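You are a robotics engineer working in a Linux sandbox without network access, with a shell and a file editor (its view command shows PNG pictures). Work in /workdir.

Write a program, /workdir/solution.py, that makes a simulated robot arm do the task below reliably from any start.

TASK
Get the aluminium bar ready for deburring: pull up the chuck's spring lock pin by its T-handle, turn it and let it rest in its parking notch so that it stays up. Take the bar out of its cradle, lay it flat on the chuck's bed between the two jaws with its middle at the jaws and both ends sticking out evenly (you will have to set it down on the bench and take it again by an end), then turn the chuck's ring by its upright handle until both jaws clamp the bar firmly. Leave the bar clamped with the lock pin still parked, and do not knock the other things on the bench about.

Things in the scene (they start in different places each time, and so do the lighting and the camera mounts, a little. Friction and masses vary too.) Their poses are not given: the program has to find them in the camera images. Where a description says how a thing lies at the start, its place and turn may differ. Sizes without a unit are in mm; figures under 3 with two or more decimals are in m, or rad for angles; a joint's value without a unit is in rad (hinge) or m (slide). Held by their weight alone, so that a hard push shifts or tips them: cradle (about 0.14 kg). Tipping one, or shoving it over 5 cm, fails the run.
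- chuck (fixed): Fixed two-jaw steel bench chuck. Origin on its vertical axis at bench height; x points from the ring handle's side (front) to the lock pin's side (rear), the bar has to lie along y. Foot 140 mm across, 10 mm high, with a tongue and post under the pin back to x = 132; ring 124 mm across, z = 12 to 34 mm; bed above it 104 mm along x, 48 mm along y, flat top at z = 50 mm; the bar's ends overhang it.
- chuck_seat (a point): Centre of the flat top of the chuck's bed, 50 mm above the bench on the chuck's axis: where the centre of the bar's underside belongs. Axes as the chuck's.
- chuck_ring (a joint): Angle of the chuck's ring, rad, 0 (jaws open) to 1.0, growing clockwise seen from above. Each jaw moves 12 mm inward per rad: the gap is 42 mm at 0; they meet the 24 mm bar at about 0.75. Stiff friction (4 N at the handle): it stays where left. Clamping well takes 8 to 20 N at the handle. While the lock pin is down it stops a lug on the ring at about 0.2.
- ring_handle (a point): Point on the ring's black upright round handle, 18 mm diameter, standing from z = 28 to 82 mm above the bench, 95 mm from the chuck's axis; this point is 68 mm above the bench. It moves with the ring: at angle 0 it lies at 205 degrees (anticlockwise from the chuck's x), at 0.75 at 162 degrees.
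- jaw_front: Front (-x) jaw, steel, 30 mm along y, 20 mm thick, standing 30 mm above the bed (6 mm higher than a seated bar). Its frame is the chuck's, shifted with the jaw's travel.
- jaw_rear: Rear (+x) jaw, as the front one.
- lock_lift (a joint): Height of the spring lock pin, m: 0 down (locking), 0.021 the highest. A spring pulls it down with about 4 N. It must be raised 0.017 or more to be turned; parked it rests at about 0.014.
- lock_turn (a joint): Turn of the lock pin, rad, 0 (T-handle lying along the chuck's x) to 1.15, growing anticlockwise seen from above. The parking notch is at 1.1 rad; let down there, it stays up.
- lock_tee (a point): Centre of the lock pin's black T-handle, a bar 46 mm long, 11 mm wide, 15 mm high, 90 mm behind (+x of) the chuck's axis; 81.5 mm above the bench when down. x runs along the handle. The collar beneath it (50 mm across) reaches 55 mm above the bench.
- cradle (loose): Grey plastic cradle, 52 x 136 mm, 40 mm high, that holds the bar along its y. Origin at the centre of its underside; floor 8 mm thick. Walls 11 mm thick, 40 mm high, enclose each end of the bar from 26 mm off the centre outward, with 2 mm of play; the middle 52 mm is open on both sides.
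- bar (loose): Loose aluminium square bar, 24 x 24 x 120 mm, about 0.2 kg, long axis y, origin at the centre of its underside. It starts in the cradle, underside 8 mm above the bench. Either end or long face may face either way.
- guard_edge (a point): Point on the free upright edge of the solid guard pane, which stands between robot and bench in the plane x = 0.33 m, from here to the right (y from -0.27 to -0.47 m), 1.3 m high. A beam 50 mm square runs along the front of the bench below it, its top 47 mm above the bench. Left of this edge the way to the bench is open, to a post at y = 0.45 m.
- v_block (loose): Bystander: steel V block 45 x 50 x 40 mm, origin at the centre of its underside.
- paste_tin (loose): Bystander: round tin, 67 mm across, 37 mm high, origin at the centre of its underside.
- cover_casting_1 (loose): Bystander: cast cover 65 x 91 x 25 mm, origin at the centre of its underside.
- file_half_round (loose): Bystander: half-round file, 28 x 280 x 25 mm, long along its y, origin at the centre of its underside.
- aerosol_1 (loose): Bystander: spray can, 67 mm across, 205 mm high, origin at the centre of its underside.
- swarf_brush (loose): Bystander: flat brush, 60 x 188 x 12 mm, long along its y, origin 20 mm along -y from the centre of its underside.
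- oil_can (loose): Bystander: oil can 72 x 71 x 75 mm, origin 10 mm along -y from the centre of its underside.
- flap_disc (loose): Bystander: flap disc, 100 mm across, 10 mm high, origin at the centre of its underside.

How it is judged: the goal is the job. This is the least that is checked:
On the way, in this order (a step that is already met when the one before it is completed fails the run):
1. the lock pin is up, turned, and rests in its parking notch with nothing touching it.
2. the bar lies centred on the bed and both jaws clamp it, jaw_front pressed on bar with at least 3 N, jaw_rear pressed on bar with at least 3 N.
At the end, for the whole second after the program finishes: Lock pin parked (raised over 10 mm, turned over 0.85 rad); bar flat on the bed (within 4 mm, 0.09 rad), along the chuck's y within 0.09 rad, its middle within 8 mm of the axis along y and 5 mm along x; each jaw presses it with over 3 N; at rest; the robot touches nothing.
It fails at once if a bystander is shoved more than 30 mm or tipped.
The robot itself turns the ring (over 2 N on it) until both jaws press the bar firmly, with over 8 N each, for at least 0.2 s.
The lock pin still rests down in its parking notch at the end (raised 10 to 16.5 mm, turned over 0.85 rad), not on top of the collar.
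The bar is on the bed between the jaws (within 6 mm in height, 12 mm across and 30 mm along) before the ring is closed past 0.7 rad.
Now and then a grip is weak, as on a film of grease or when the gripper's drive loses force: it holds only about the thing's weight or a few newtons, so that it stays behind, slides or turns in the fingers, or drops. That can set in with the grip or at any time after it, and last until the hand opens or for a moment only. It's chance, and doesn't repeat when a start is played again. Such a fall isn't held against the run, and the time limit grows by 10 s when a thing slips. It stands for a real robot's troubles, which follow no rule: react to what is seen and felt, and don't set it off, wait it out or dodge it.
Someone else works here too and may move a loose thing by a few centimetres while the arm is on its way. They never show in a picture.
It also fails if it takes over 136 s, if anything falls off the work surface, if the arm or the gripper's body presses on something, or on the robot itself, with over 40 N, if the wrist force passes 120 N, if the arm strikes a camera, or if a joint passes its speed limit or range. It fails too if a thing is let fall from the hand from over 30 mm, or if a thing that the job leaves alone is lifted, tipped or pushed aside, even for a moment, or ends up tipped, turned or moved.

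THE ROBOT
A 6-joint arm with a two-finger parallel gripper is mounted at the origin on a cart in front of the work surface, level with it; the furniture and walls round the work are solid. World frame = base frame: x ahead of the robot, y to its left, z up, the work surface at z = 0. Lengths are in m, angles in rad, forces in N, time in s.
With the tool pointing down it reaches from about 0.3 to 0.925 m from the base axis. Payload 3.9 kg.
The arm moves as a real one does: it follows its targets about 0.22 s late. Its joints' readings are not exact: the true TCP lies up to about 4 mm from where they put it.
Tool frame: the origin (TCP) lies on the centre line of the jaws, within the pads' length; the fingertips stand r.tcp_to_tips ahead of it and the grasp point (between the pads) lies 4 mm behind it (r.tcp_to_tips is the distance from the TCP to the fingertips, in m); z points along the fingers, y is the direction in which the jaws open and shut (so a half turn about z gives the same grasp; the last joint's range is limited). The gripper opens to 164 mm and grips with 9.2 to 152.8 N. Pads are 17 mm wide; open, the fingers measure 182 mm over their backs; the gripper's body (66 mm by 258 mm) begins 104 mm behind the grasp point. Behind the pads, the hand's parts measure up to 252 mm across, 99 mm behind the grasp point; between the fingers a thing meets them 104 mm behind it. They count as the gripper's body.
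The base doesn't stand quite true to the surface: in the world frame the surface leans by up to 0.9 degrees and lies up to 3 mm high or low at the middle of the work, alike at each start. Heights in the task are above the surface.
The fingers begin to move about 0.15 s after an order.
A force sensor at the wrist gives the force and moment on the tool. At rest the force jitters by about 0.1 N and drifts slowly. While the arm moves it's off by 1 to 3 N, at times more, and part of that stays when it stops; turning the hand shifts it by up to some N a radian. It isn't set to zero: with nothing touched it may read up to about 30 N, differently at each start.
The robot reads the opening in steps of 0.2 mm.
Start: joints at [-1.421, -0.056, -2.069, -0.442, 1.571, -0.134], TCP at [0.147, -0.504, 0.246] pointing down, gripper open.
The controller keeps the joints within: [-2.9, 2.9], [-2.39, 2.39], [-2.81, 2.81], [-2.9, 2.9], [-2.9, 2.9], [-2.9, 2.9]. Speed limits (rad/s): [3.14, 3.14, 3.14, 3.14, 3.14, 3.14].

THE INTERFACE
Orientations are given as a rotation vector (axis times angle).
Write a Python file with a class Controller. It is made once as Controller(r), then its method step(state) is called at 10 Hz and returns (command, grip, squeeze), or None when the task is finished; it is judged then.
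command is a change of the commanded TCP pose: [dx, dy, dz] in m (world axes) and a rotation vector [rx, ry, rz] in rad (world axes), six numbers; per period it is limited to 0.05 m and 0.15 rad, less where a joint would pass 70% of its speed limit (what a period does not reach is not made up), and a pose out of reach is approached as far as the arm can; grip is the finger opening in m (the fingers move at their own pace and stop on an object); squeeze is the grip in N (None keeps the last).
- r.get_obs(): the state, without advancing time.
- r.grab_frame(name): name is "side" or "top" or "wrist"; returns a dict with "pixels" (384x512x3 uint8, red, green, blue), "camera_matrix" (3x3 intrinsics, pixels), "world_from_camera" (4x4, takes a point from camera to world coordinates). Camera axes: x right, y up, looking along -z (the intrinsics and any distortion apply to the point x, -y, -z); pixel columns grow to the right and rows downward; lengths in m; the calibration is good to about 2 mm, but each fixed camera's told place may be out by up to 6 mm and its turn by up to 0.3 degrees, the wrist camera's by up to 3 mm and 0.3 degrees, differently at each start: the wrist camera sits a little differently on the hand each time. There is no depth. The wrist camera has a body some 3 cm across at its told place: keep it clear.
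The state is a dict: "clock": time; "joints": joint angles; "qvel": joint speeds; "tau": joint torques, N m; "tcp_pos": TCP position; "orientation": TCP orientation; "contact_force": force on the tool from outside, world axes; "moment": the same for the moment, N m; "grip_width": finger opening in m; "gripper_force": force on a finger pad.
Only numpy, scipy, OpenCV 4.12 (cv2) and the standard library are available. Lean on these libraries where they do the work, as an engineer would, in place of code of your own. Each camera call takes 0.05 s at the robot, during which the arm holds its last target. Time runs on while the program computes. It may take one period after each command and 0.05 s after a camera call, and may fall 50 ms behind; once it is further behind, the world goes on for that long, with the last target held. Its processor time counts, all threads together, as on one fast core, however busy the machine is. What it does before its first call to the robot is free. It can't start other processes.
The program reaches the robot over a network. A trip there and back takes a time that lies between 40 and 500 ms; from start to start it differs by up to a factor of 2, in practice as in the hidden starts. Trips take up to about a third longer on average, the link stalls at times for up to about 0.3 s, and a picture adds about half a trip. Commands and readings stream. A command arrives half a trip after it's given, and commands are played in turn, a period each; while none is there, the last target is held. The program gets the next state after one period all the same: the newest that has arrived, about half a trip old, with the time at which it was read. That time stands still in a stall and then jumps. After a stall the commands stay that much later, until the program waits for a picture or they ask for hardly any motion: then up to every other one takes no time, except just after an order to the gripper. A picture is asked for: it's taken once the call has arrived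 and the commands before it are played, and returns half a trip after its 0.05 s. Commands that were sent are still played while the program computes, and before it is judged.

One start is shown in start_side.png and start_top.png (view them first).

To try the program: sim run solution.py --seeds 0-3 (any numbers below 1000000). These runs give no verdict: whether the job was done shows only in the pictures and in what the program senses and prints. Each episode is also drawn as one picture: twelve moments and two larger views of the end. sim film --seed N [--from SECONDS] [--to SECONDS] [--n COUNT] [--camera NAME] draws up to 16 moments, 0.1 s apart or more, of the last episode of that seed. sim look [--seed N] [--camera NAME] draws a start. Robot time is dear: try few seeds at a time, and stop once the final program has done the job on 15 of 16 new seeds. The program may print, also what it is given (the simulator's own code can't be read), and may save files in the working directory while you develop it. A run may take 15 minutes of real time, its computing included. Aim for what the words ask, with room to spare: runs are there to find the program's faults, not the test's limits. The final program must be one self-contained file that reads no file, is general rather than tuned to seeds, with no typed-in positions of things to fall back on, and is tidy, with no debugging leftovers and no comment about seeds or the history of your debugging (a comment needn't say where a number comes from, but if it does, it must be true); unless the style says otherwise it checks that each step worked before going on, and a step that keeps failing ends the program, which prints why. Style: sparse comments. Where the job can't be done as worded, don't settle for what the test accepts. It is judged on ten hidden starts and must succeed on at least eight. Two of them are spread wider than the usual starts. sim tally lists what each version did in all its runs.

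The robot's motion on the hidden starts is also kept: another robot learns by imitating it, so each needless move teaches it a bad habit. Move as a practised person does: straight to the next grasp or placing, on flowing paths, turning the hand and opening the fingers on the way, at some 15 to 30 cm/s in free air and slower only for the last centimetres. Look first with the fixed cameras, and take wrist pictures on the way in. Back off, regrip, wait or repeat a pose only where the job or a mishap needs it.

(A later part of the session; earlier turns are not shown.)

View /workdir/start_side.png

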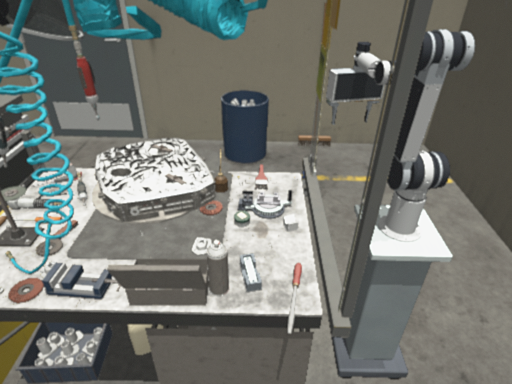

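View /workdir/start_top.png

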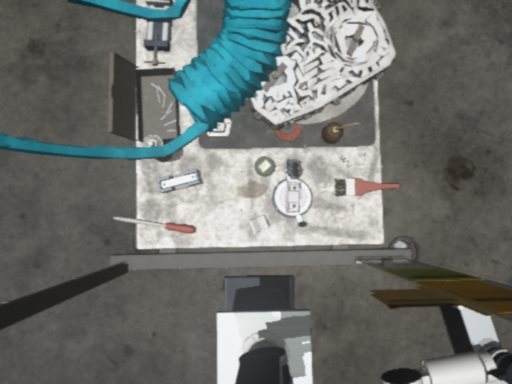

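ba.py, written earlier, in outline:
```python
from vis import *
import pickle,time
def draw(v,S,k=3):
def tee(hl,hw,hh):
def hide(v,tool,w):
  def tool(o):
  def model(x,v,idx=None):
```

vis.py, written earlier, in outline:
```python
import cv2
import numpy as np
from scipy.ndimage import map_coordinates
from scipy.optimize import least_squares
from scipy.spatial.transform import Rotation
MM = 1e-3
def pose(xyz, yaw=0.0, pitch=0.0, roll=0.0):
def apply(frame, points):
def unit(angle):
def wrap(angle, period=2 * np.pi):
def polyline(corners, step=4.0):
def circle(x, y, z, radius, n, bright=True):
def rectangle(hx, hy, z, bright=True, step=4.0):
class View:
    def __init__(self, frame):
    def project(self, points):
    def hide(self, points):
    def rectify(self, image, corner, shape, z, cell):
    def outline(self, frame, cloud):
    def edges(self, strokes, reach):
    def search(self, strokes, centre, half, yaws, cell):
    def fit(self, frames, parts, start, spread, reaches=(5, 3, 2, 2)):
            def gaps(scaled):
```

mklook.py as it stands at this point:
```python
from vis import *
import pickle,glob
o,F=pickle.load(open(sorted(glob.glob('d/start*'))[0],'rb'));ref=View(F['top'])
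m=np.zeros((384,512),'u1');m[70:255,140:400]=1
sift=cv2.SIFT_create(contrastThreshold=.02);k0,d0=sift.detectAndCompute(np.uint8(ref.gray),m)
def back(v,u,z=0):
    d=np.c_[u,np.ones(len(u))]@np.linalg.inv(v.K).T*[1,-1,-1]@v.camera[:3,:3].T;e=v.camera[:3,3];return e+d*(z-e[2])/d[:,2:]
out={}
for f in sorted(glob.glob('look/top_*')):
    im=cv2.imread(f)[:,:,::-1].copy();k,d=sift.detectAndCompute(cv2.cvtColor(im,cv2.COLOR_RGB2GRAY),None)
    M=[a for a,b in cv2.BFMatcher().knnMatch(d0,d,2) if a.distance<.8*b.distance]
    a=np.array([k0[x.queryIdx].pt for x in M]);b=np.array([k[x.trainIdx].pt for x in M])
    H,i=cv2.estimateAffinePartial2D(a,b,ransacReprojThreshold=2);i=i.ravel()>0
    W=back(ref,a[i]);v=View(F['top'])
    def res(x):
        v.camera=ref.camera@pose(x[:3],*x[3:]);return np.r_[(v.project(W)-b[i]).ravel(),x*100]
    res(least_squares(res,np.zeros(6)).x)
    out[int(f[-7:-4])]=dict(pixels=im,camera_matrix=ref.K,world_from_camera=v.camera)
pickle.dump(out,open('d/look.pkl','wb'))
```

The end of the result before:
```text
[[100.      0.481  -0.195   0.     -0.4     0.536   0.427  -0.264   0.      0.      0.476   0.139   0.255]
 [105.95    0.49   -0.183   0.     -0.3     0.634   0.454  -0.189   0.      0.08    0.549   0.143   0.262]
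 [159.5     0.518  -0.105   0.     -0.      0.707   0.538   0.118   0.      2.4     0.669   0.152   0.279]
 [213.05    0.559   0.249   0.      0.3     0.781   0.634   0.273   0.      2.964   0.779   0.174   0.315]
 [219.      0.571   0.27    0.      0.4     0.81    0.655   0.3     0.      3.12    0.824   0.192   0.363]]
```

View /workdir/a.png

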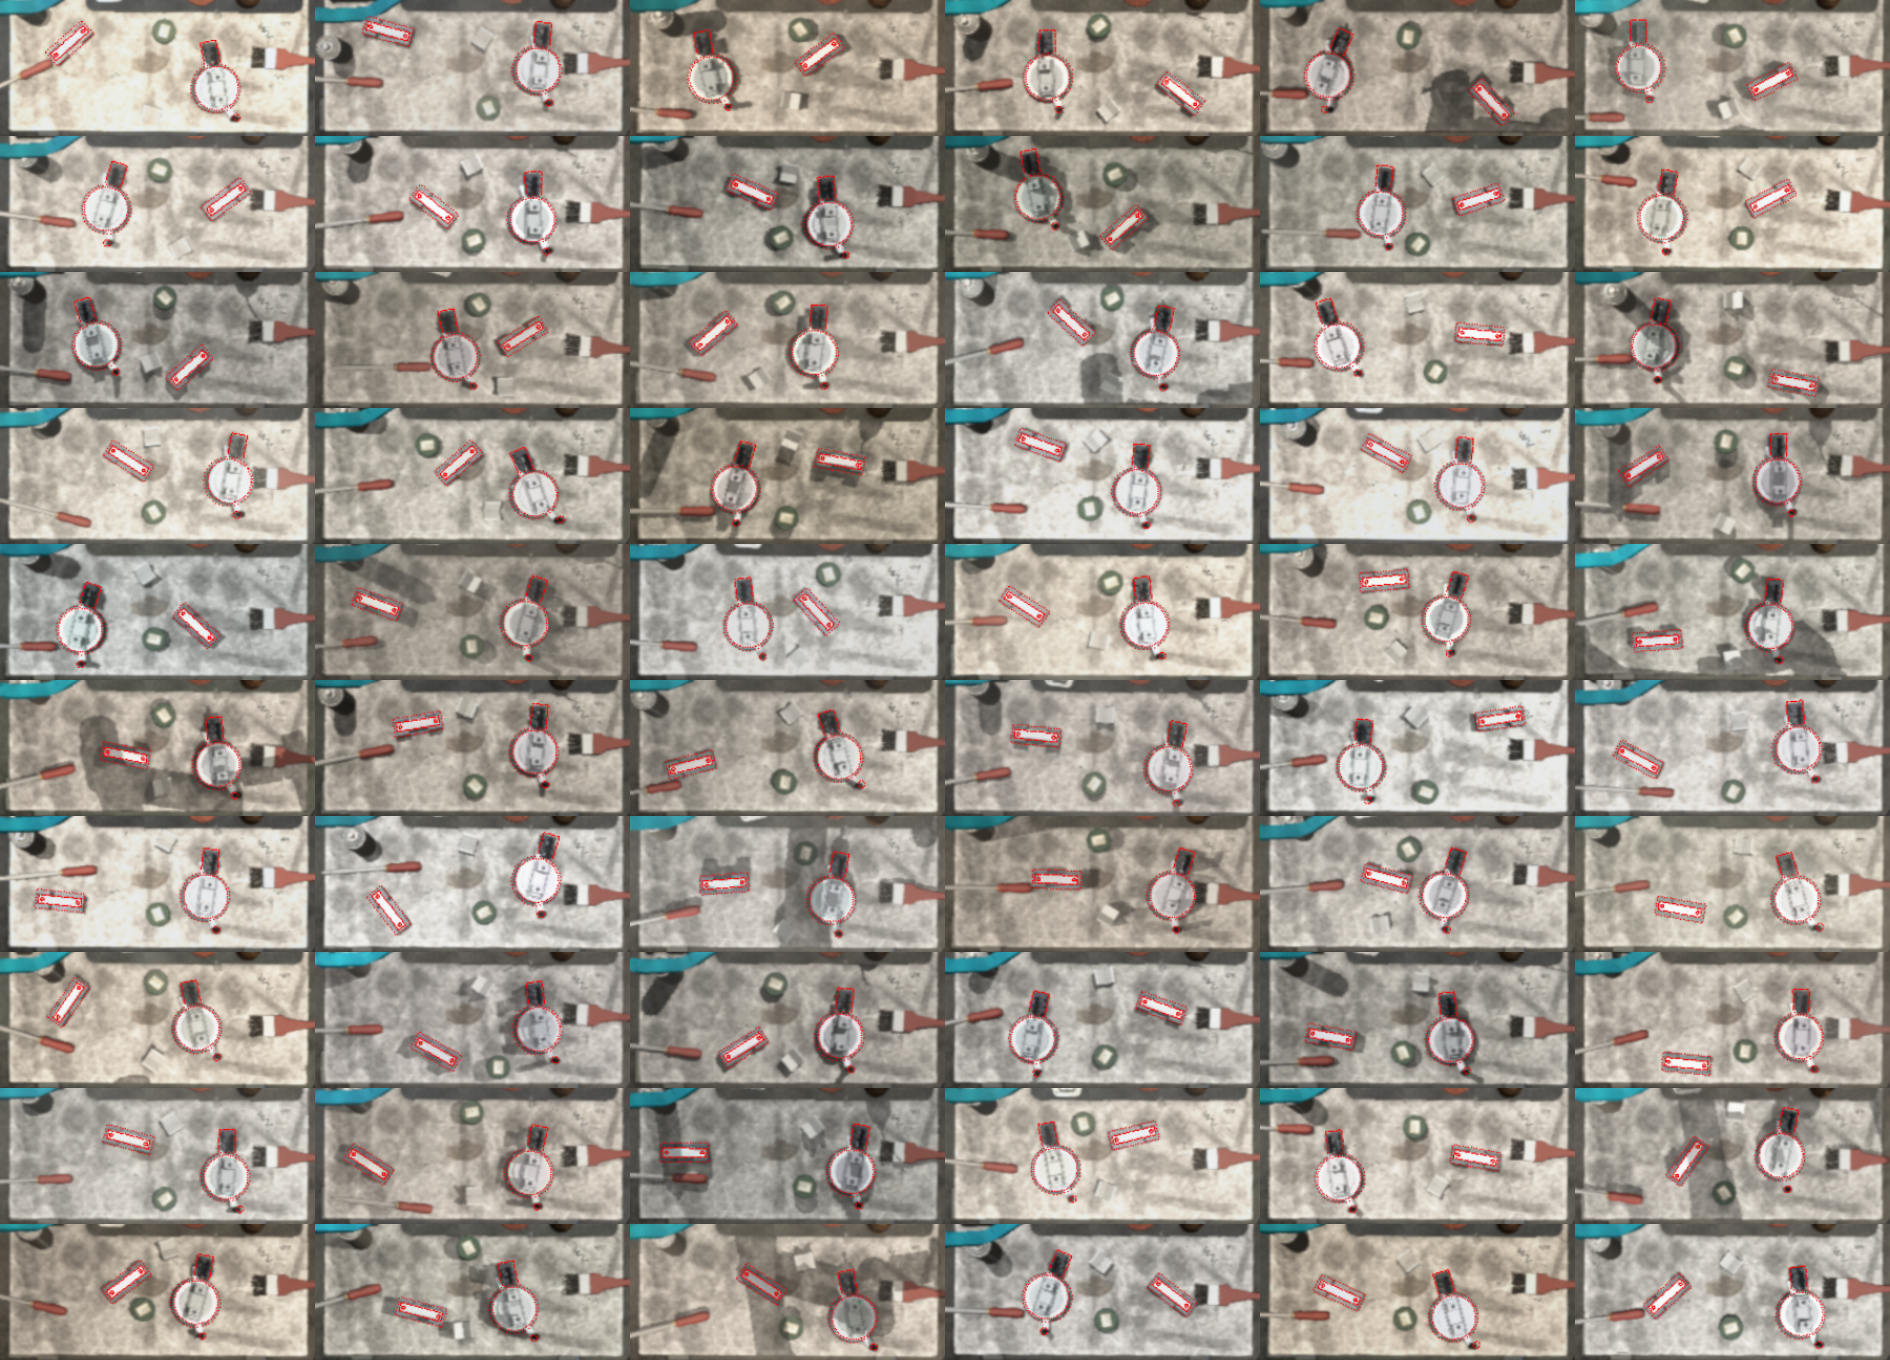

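```bash
cd /workdir; for s in $(seq 100 219); do p=$(sim look --seed $s --camera side | cut -d' ' -f2); mv $p look/side_$s.png; done
python3 - <<'E'
import numpy as np,cv2
R=np.load('d/R.npy')
d=np.minimum(np.hypot(R[:,1]+.09*np.cos(R[:,4])-.7,R[:,2]+.09*np.sin(R[:,4])-.36),np.hypot(R[:,6]-.7,R[:,7]-.36))
o=np.argsort(d)[:12];print(R[o,0],d[o])
ims=[cv2.resize(np.hstack([cv2.imread('look/side_%d.png'%s)[160:330,170:340],cv2.imread('look/top_%d.png'%s)[90:260,120:290]]),None,fx=1.9,fy=1.9,interpolation=cv2.INTER_CUBIC) for s in R[o,0]]
cv2.imwrite('a.png',cv2.vconcat([cv2.hconcat(ims[i:i+3]) for i in range(0,12,3)]))
E
```

View /workdir/a.png

```text
[177. 101. 147. 142. 111. 219. 124. 169. 134. 191. 135. 199.] [0.10653169 0.11977479 0.11977479 0.1198914  0.12163286 0.12256019
 0.12934654 0.13080138 0.14214429 0.14880012 0.14937581 0.15143315]
```

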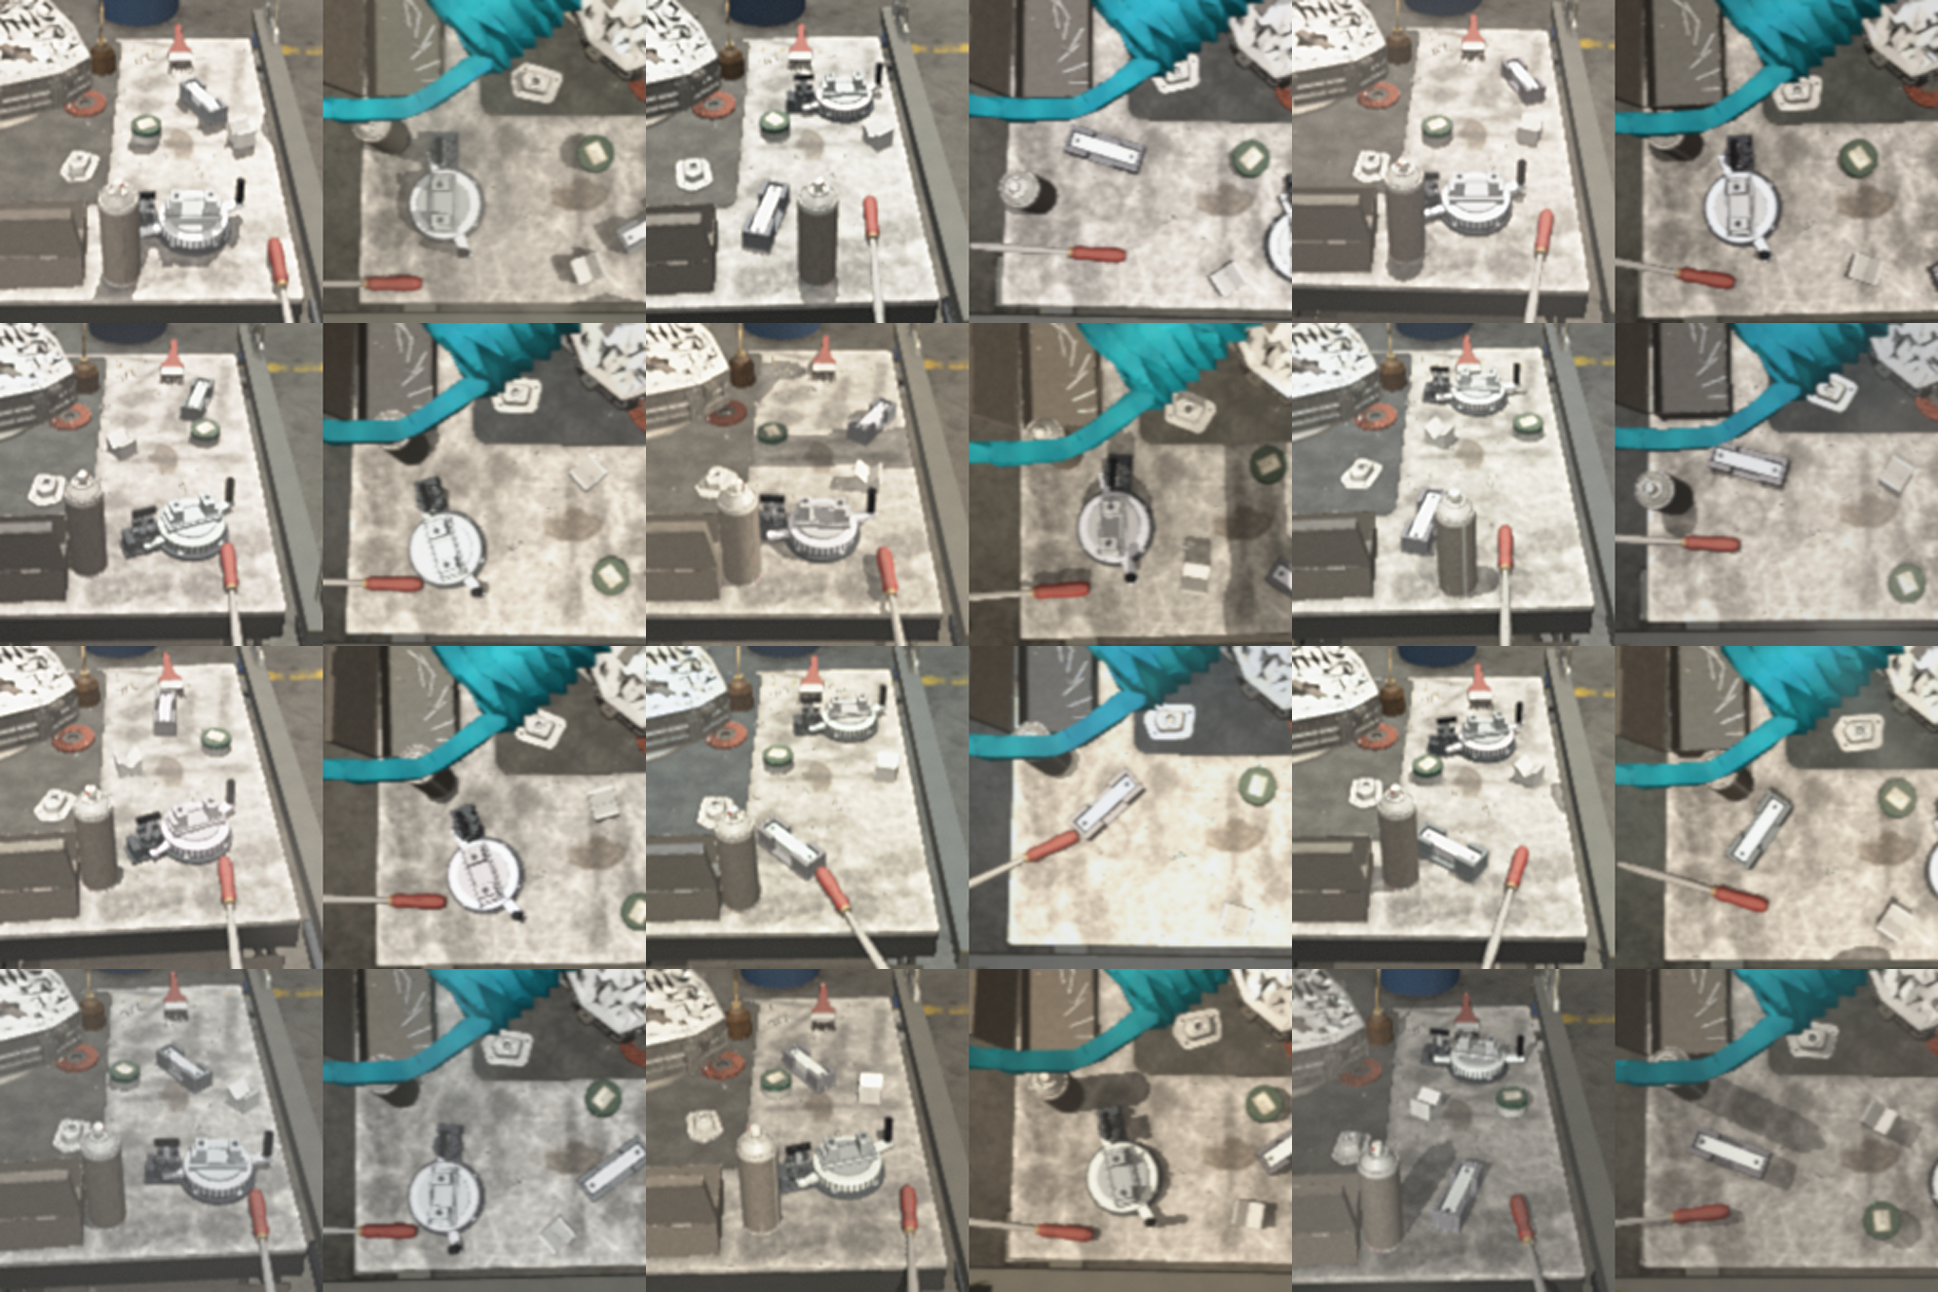

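```bash
cd /workdir; cat > t2.py <<'E'
from ba import *
import glob
L,P=pickle.load(open('d/p2.pkl','rb'));x,mount=pickle.load(open('d/ba.pkl','rb'))
cam=pose(x[7:10]*MM+mount[:3,3],*x[10:13]*MM)@pose(-mount[:3,3])@mount
def pads(w,g):
    th,xf,zt,xb,zb,yi=g;S=[]
    for s in (-1,1):
        a=[(xf,s*(w/2+th),-45),(xf,s*(w/2+th),zt-3)]
        b=[(xf-1,s*(w/2+yi),zt),(xb+1,s*(w/2+yi),zt)]
        c=[(xb,s*(w/2+yi),zt-2),(xb,s*(w/2+yi),-20)]
        d=[(xf,s*(w/2+1.5),zb),(xf,s*(w/2+.5),zb)]
        for l,n in ((a,12),(b,8),(c,6),(d,2)):
            l=np.array(l[::-s]);m=l[0]+np.linspace(0,1,n)[:,None]*(l[1]-l[0]);S.append(np.stack([m,m+.01*(l[1]-l[0])],1)*MM)
    return np.concatenate(S)
V=[]
for i in (1,20,3,19):
    v=View(P[i][1]);v.camera=cam;v.w=P[i][2]['grip_width']*1000;V.append(v)
g=g0=np.array([2,8.5,2,-8.5,2,0.])
for reach in (6,4,3,2,2):
    E=[v.edges(pads(v.w,g),reach) for v in V]
    s=least_squares(lambda g:np.concatenate([((v.project(pads(v.w,g)[:,0])-e[0])*e[1]).sum(1)*(e[2]>.05) for v,e in zip(V,E)]+[(g-g0)*.01]),g,loss='cauchy');g=s.x;print(g,np.median(abs(s.fun)),(s.fun!=0).mean())
cv2.imwrite('a.png',cv2.vconcat([draw(v,pads(v.w,g),4)[880:1160,100:1950] for v in V]))
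E
python3 t2.py
```

View /workdir/a.png

```text
[ 2.35  6.77  3.94 -7.51  4.86 -0.52] 0.7730032458854974 1.0
[ 2.37  6.74  4.12 -7.53  5.05 -0.52] 0.7583012476726064 1.0
[ 2.37  6.74  4.12 -7.53  4.98 -0.52] 0.7565055581083177 1.0
[ 2.37  6.74  4.04 -7.42  5.14 -0.55] 0.7562188254944429 0.9956521739130435
[ 2.36  6.74  4.01 -7.4   5.05 -0.57] 0.7424686358506556 0.991304347826087
```

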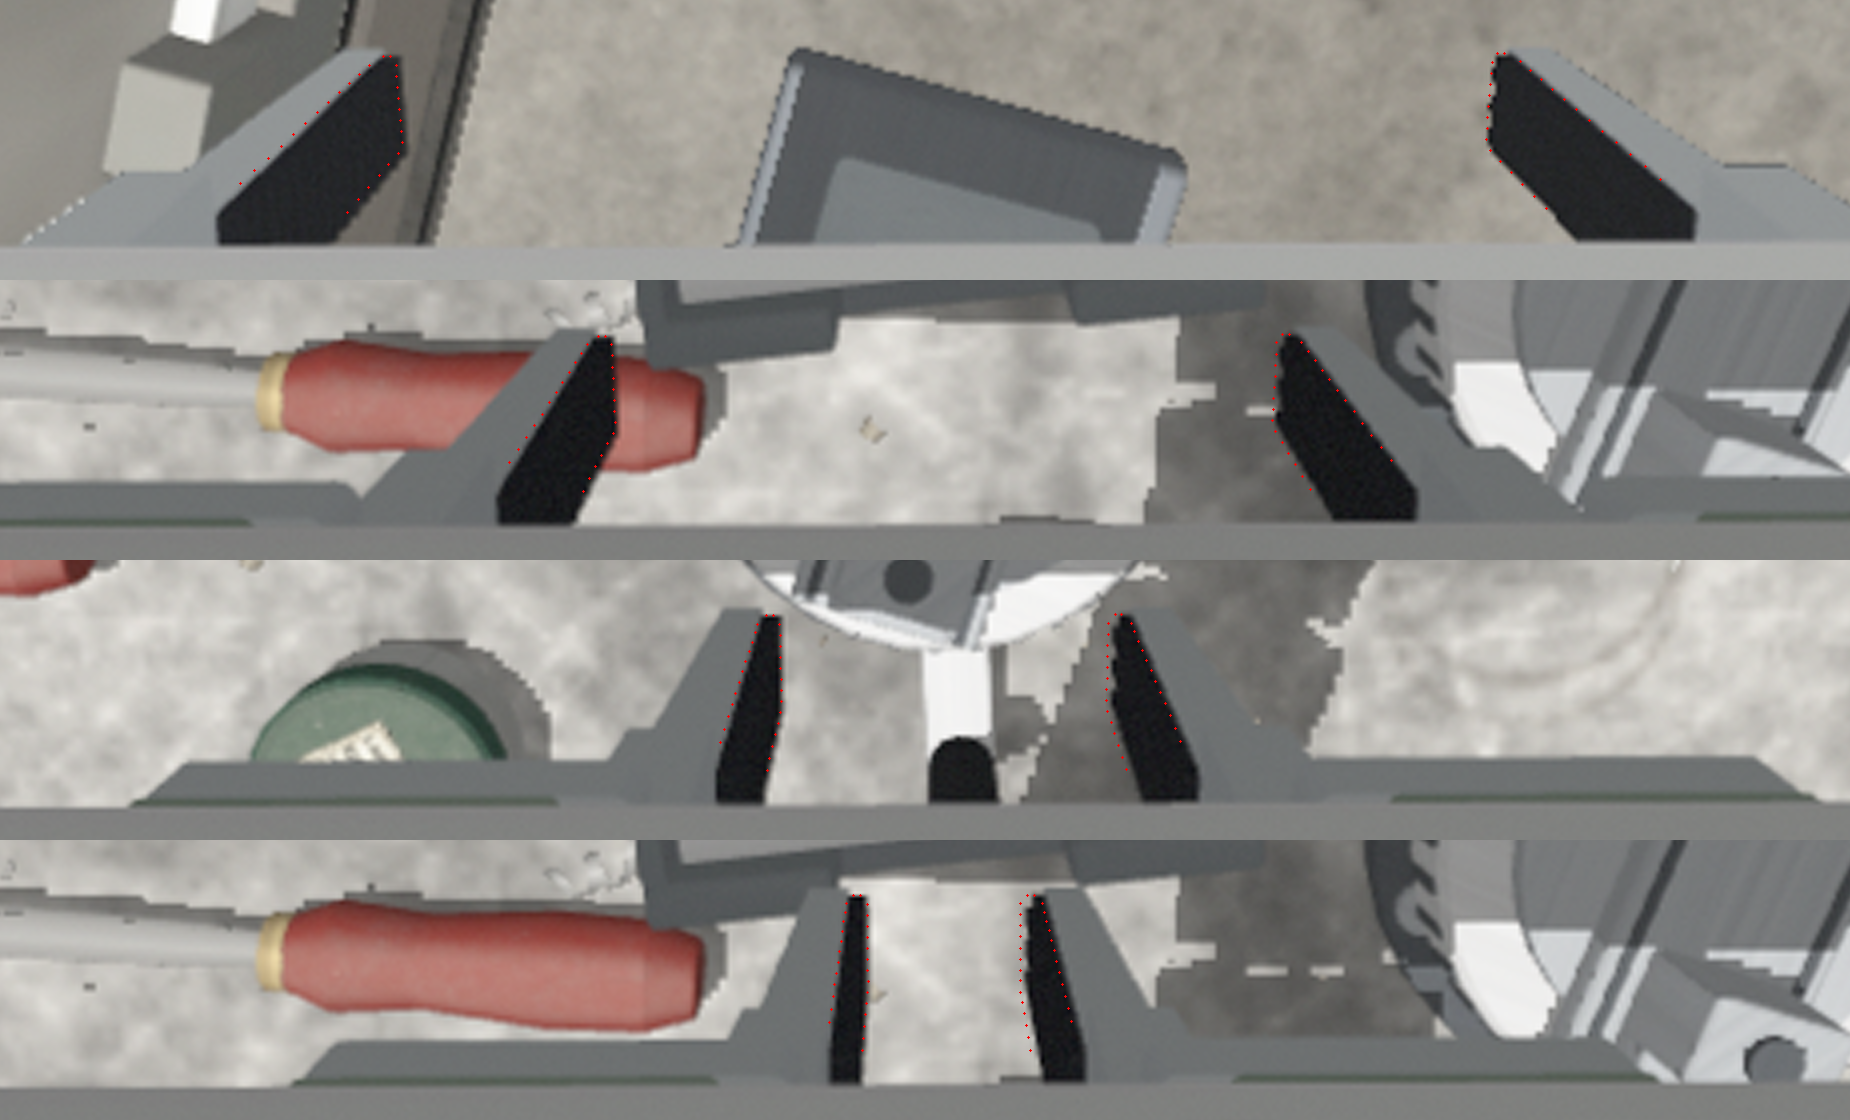

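```bash
cd /workdir; sed -e "s/F\['top'\]/F['side']/g; s/top_\*/side_*/; s/look.pkl/look_side.pkl/; s/m\[70:255,140:400\]=1/m[180:320,0:330]=1/" mklook.py > mklook2.py; python3 mklook2.py
cat > t3.py <<'E'
from vis import *
import pickle,time
D=pickle.load(open('d/look.pkl','rb'));S=pickle.load(open('d/look_side.pkl','rb'))
def find_can(views):
    x, y = np.meshgrid(np.arange(0.42, 0.80, 0.005), np.arange(-0.42, 0.43, 0.005))
    spots = np.c_[x.ravel(), y.ravel(), 0 * x.ravel()]
    score = 0
    for view in views:
        image = cv2.GaussianBlur(np.log(view.gray + 10), (0, 0), 1.0)
        toward = (view.camera[:3, 3] - spots) * (1, 1, 0)
        toward /= np.linalg.norm(toward, axis=1, keepdims=True)
        across = np.cross(toward, (0, 0, 1))
        def shade(angle, radius, z):
            at = spots + radius * (np.cos(angle) * toward + np.sin(angle) * across) + (0, 0, z)
            pixels = view.project(at).astype(np.float32).reshape(*x.shape, 2)
            return cv2.remap(image, pixels, None, cv2.INTER_LINEAR)
        steps = [shade(a, 0.040, z) - shade(a, 0.027, z) for a in (-1.57, 1.57) for z in np.arange(0.01, 0.17, 0.03)]
        steps += [shade(a, 0.042, 0) - shade(a, 0.0335, 0.01) for a in np.linspace(-1, 1, 5)]
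        steps += [shade(a, 0.026, 0.18) - shade(a, 0.0335, 0.15) for a in np.linspace(-1, 1, 5)]
        score = score + np.tanh(np.array(steps) / 0.25).mean(0)
    return spots[score.argmax()], score.max()
def clutter(views):
    out=[]
    for view,z in views:
        image = cv2.GaussianBlur(np.log(view.rgb.astype(np.float32) + 20), (0, 0), 0.6)
        edge = cv2.morphologyEx(image, cv2.MORPH_GRADIENT, np.ones((3, 3))).max(2)
        flat = view.rectify(edge, np.array([.36,-.44]),(100,220),z,.004)
        out.append(flat / (np.percentile(flat,35)+.01))
    return out
R=[];ims=[];im2=[]
for s in D:
    t,sd=View(D[s]),View(S[s]);t0=time.time();c,sc=find_can([t,sd]);R.append([s,*c,sc,time.time()-t0])
    im=sd.rgb[:,:,::-1].copy()
    for z in (0,.17):
        for u in np.int32(sd.project(c+circle(0,0,z*1000,33.5,20)[:,0])+.5): im[u[1],u[0]]=(0,0,255)
    ims.append(im[170:320,170:340])
    a,b=clutter([(t,.015),(sd,0.01)]);f=lambda m:cv2.resize(m.swapaxes(0,1)[::-1,::-1],None,fx=1.4,fy=1.4)
    g=lambda m:cv2.cvtColor(np.uint8(np.clip(m*255,0,255)),cv2.COLOR_GRAY2BGR)
    im2.append(np.hstack([f(t.rectify(t.rgb[:,:,::-1].copy(),np.array([.36,-.44]),(100,220),.015,.004)),f(g(np.clip((a-1.7)/2,0,1))),f(g(np.clip((b-1.7)/2,0,1)))]))
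R=np.array(R);np.set_printoptions(precision=3,suppress=True);print(np.percentile(R,[0,5,50,95,100],axis=0));np.save('d/C.npy',R)
o=np.argsort(R[:,4])[:44]
cv2.imwrite('a.png',cv2.vconcat([cv2.hconcat([ims[j] for j in o[i:i+11]]) for i in range(0,44,11)]))
o=[69,77,1,11,34,35,91,99,0,2,3,4,5,6,7,8,9,10,12,13,14,15]
cv2.imwrite('b.png',cv2.vconcat([cv2.hconcat([im2[j] for j in o[i:i+2]]) for i in range(0,22,2)]))
E
python3 t3.py
```

View /workdir/a.png

View /workdir/b.png

```text
[[100.      0.435  -0.26    0.      0.929   0.047]
 [105.95    0.475  -0.245   0.      1.018   0.048]
 [159.5     0.678   0.325   0.      1.268   0.055]
 [213.05    0.755   0.365   0.      1.605   0.076]
 [219.      0.755   0.375   0.      1.731   0.08 ]]
```

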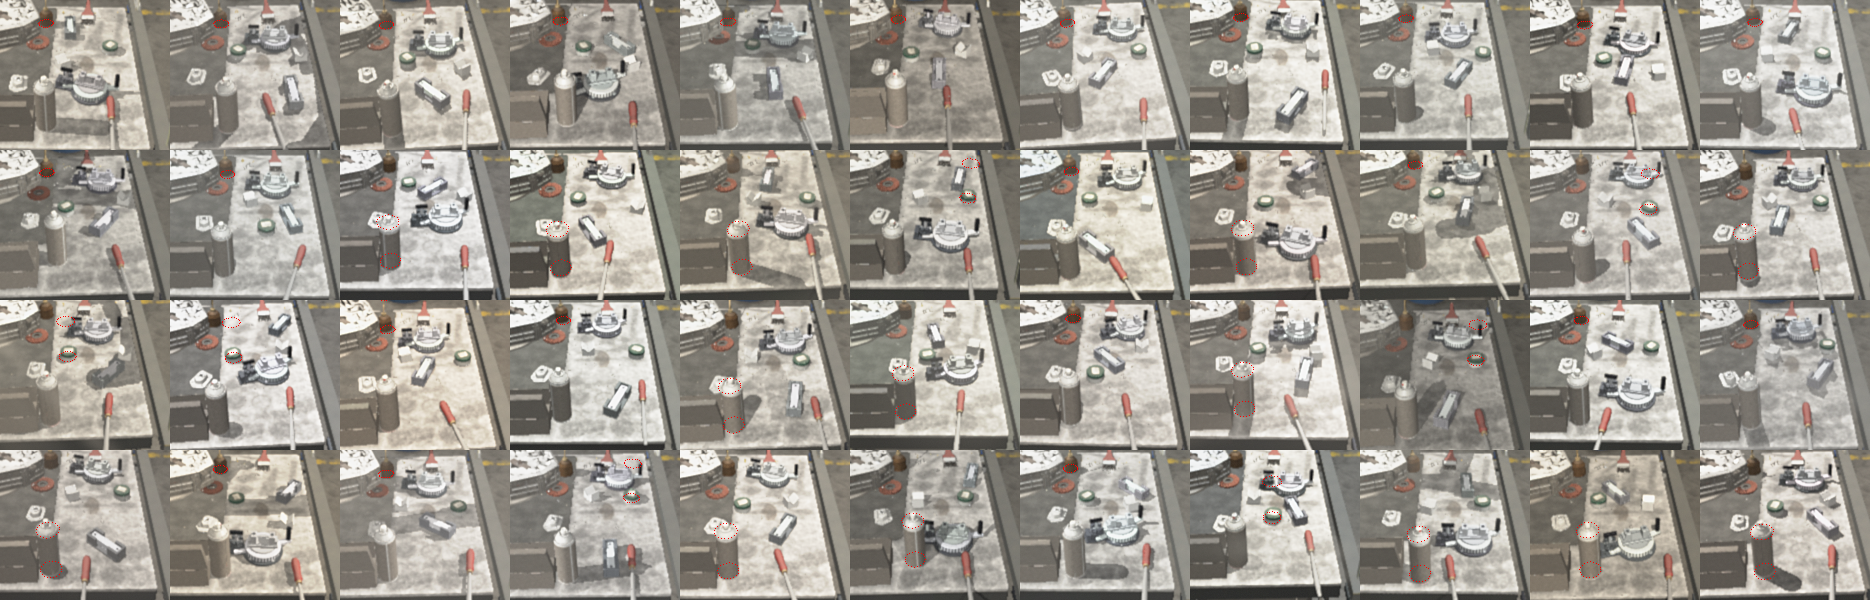

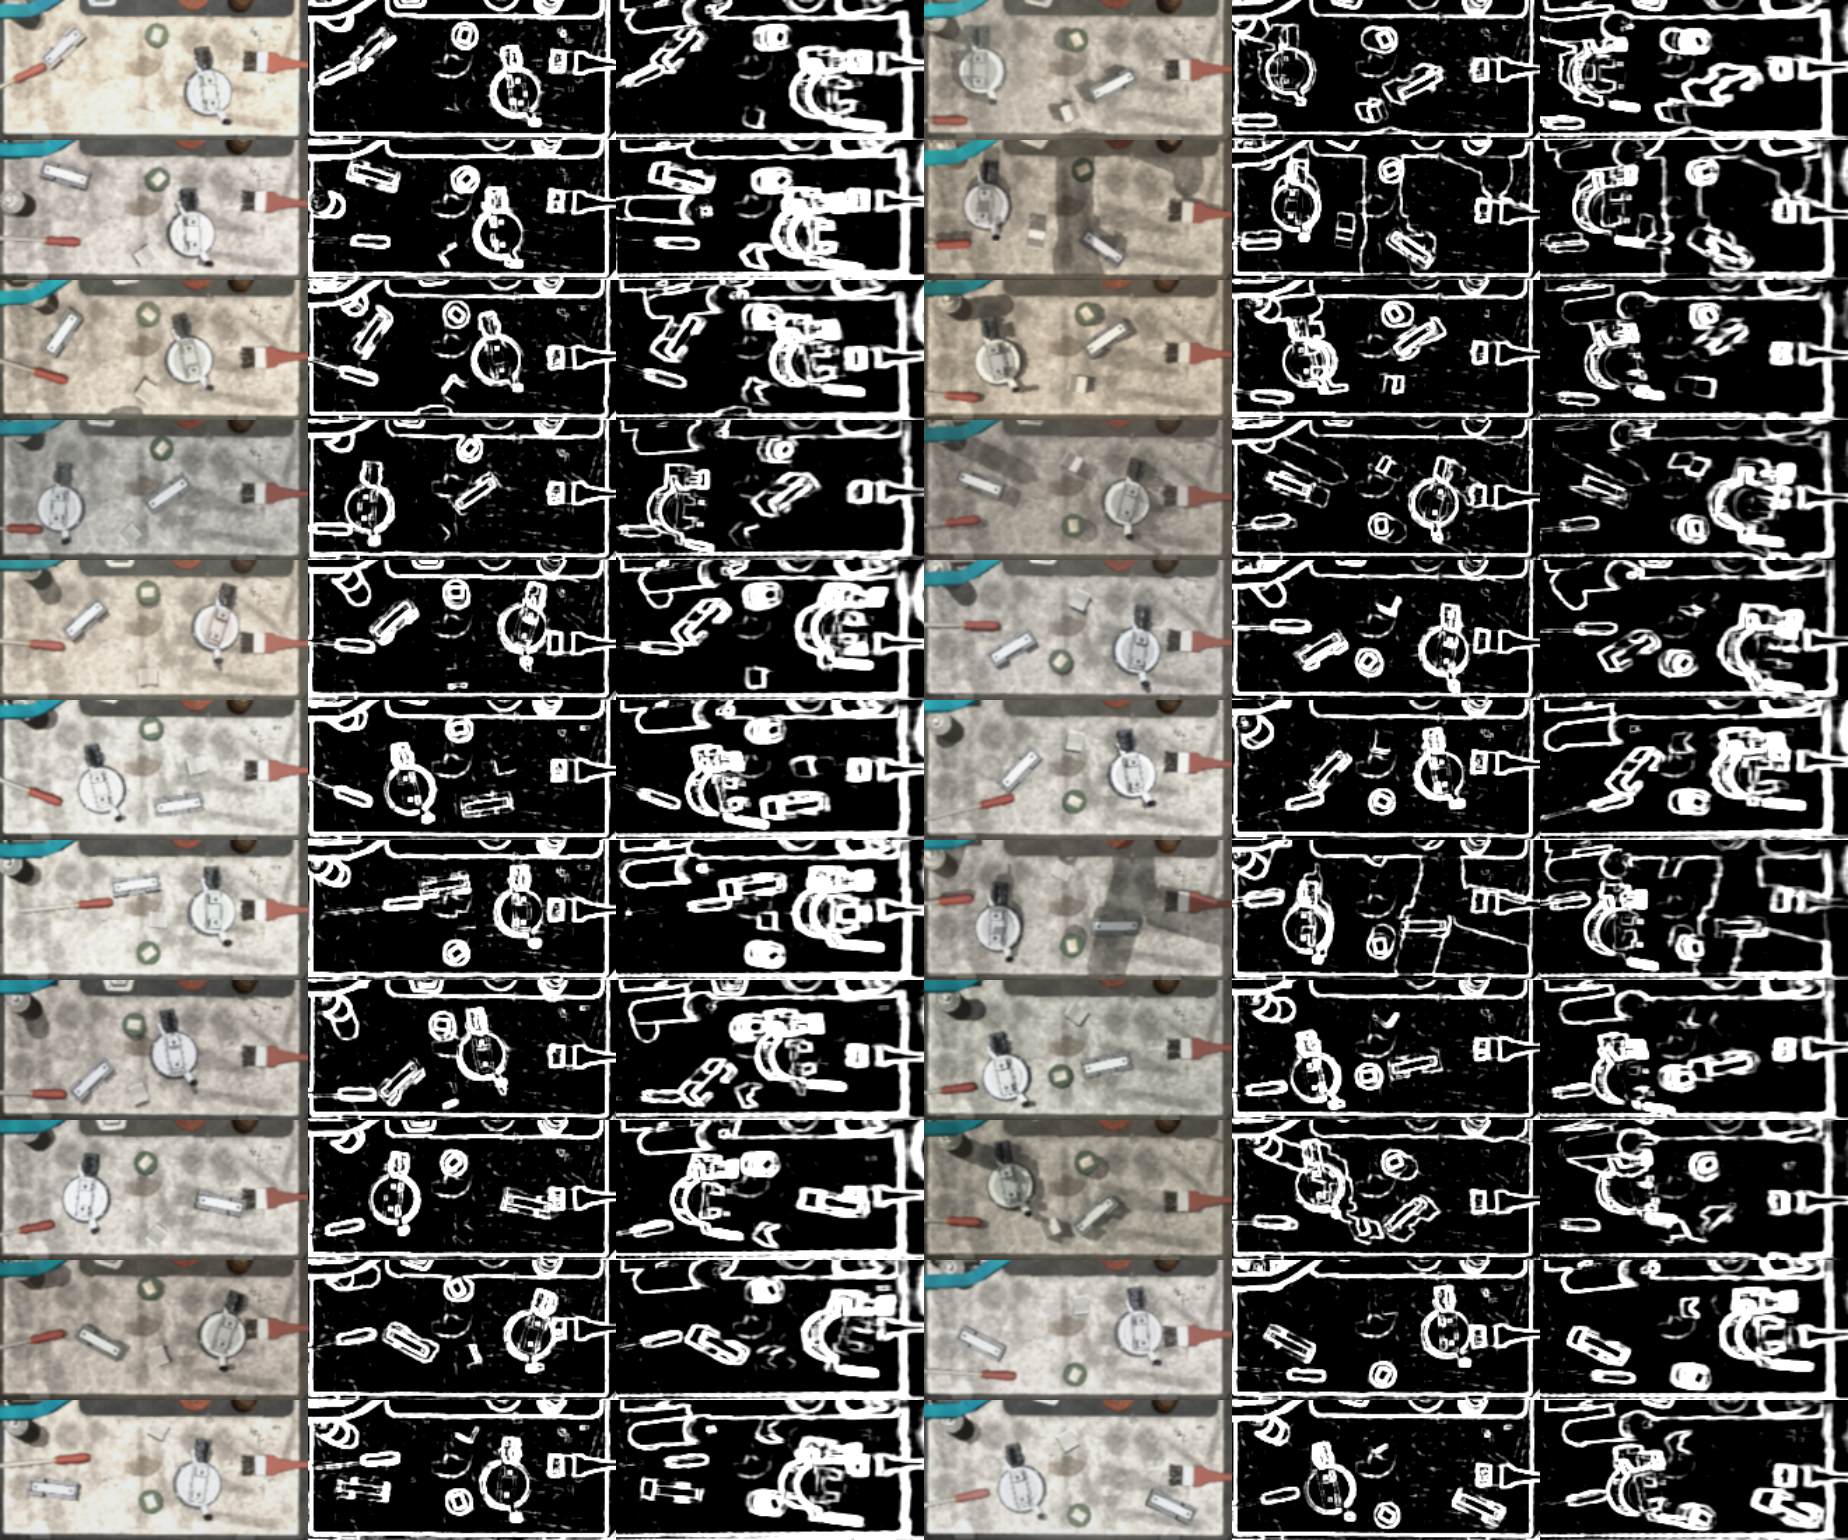

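```bash
cd /workdir; python3 - <<'E'
s=open('t3.py').read()
a=s.index("        steps = [shade");b=s.index("    return spots[")
s=s[:a]+'''        heights = np.arange(0.01, 0.16, 0.02)
        steps = [shade(a, 0.039, z) - shade(a, 0.028, z) for a in (-1.57, 1.57) for z in heights]
        steps += [shade(a, 0.041, 0) - shade(a, 0.0335, 0.008) for a in np.linspace(-1, 1, 5)]
        steps += [shade(a, 0.029, 0.176) - shade(a, 0.0335, 0.158) for a in np.linspace(-1, 1, 7)]
        wall = np.diff([[shade(a, 0.0335, z) for a in (-0.7, 0, 0.7)] for z in heights], axis=0)
        score = score + weight*(np.tanh(np.array(steps) / 0.25).mean(0) - np.tanh(np.abs(wall) / 0.15).mean((0, 1)))
    far=np.linalg.norm(spots-spots[score.argmax()],axis=1)>.04
    return spots[score.argmax()], score.max()-score.ravel()[far].max()
'''+s[s.index("def clutter"):]
s=s.replace("    for view in views:\n","    for view,weight in zip(views,(.3,1)):\n").replace("im[170:320,170:340])","cv2.resize(im[200:320,180:300],None,fx=1.5,fy=1.5))")
open('t3.py','w').write(s)
E
python3 t3.py
```

View /workdir/a.png

```text
[[100.      0.565   0.29    0.      0.002   0.083]
 [105.95    0.655   0.31    0.      0.171   0.085]
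 [159.5     0.685   0.345   0.      0.458   0.094]
 [213.05    0.7     0.375   0.      0.721   0.143]
 [219.      0.705   0.38    0.      0.764   0.159]]
```

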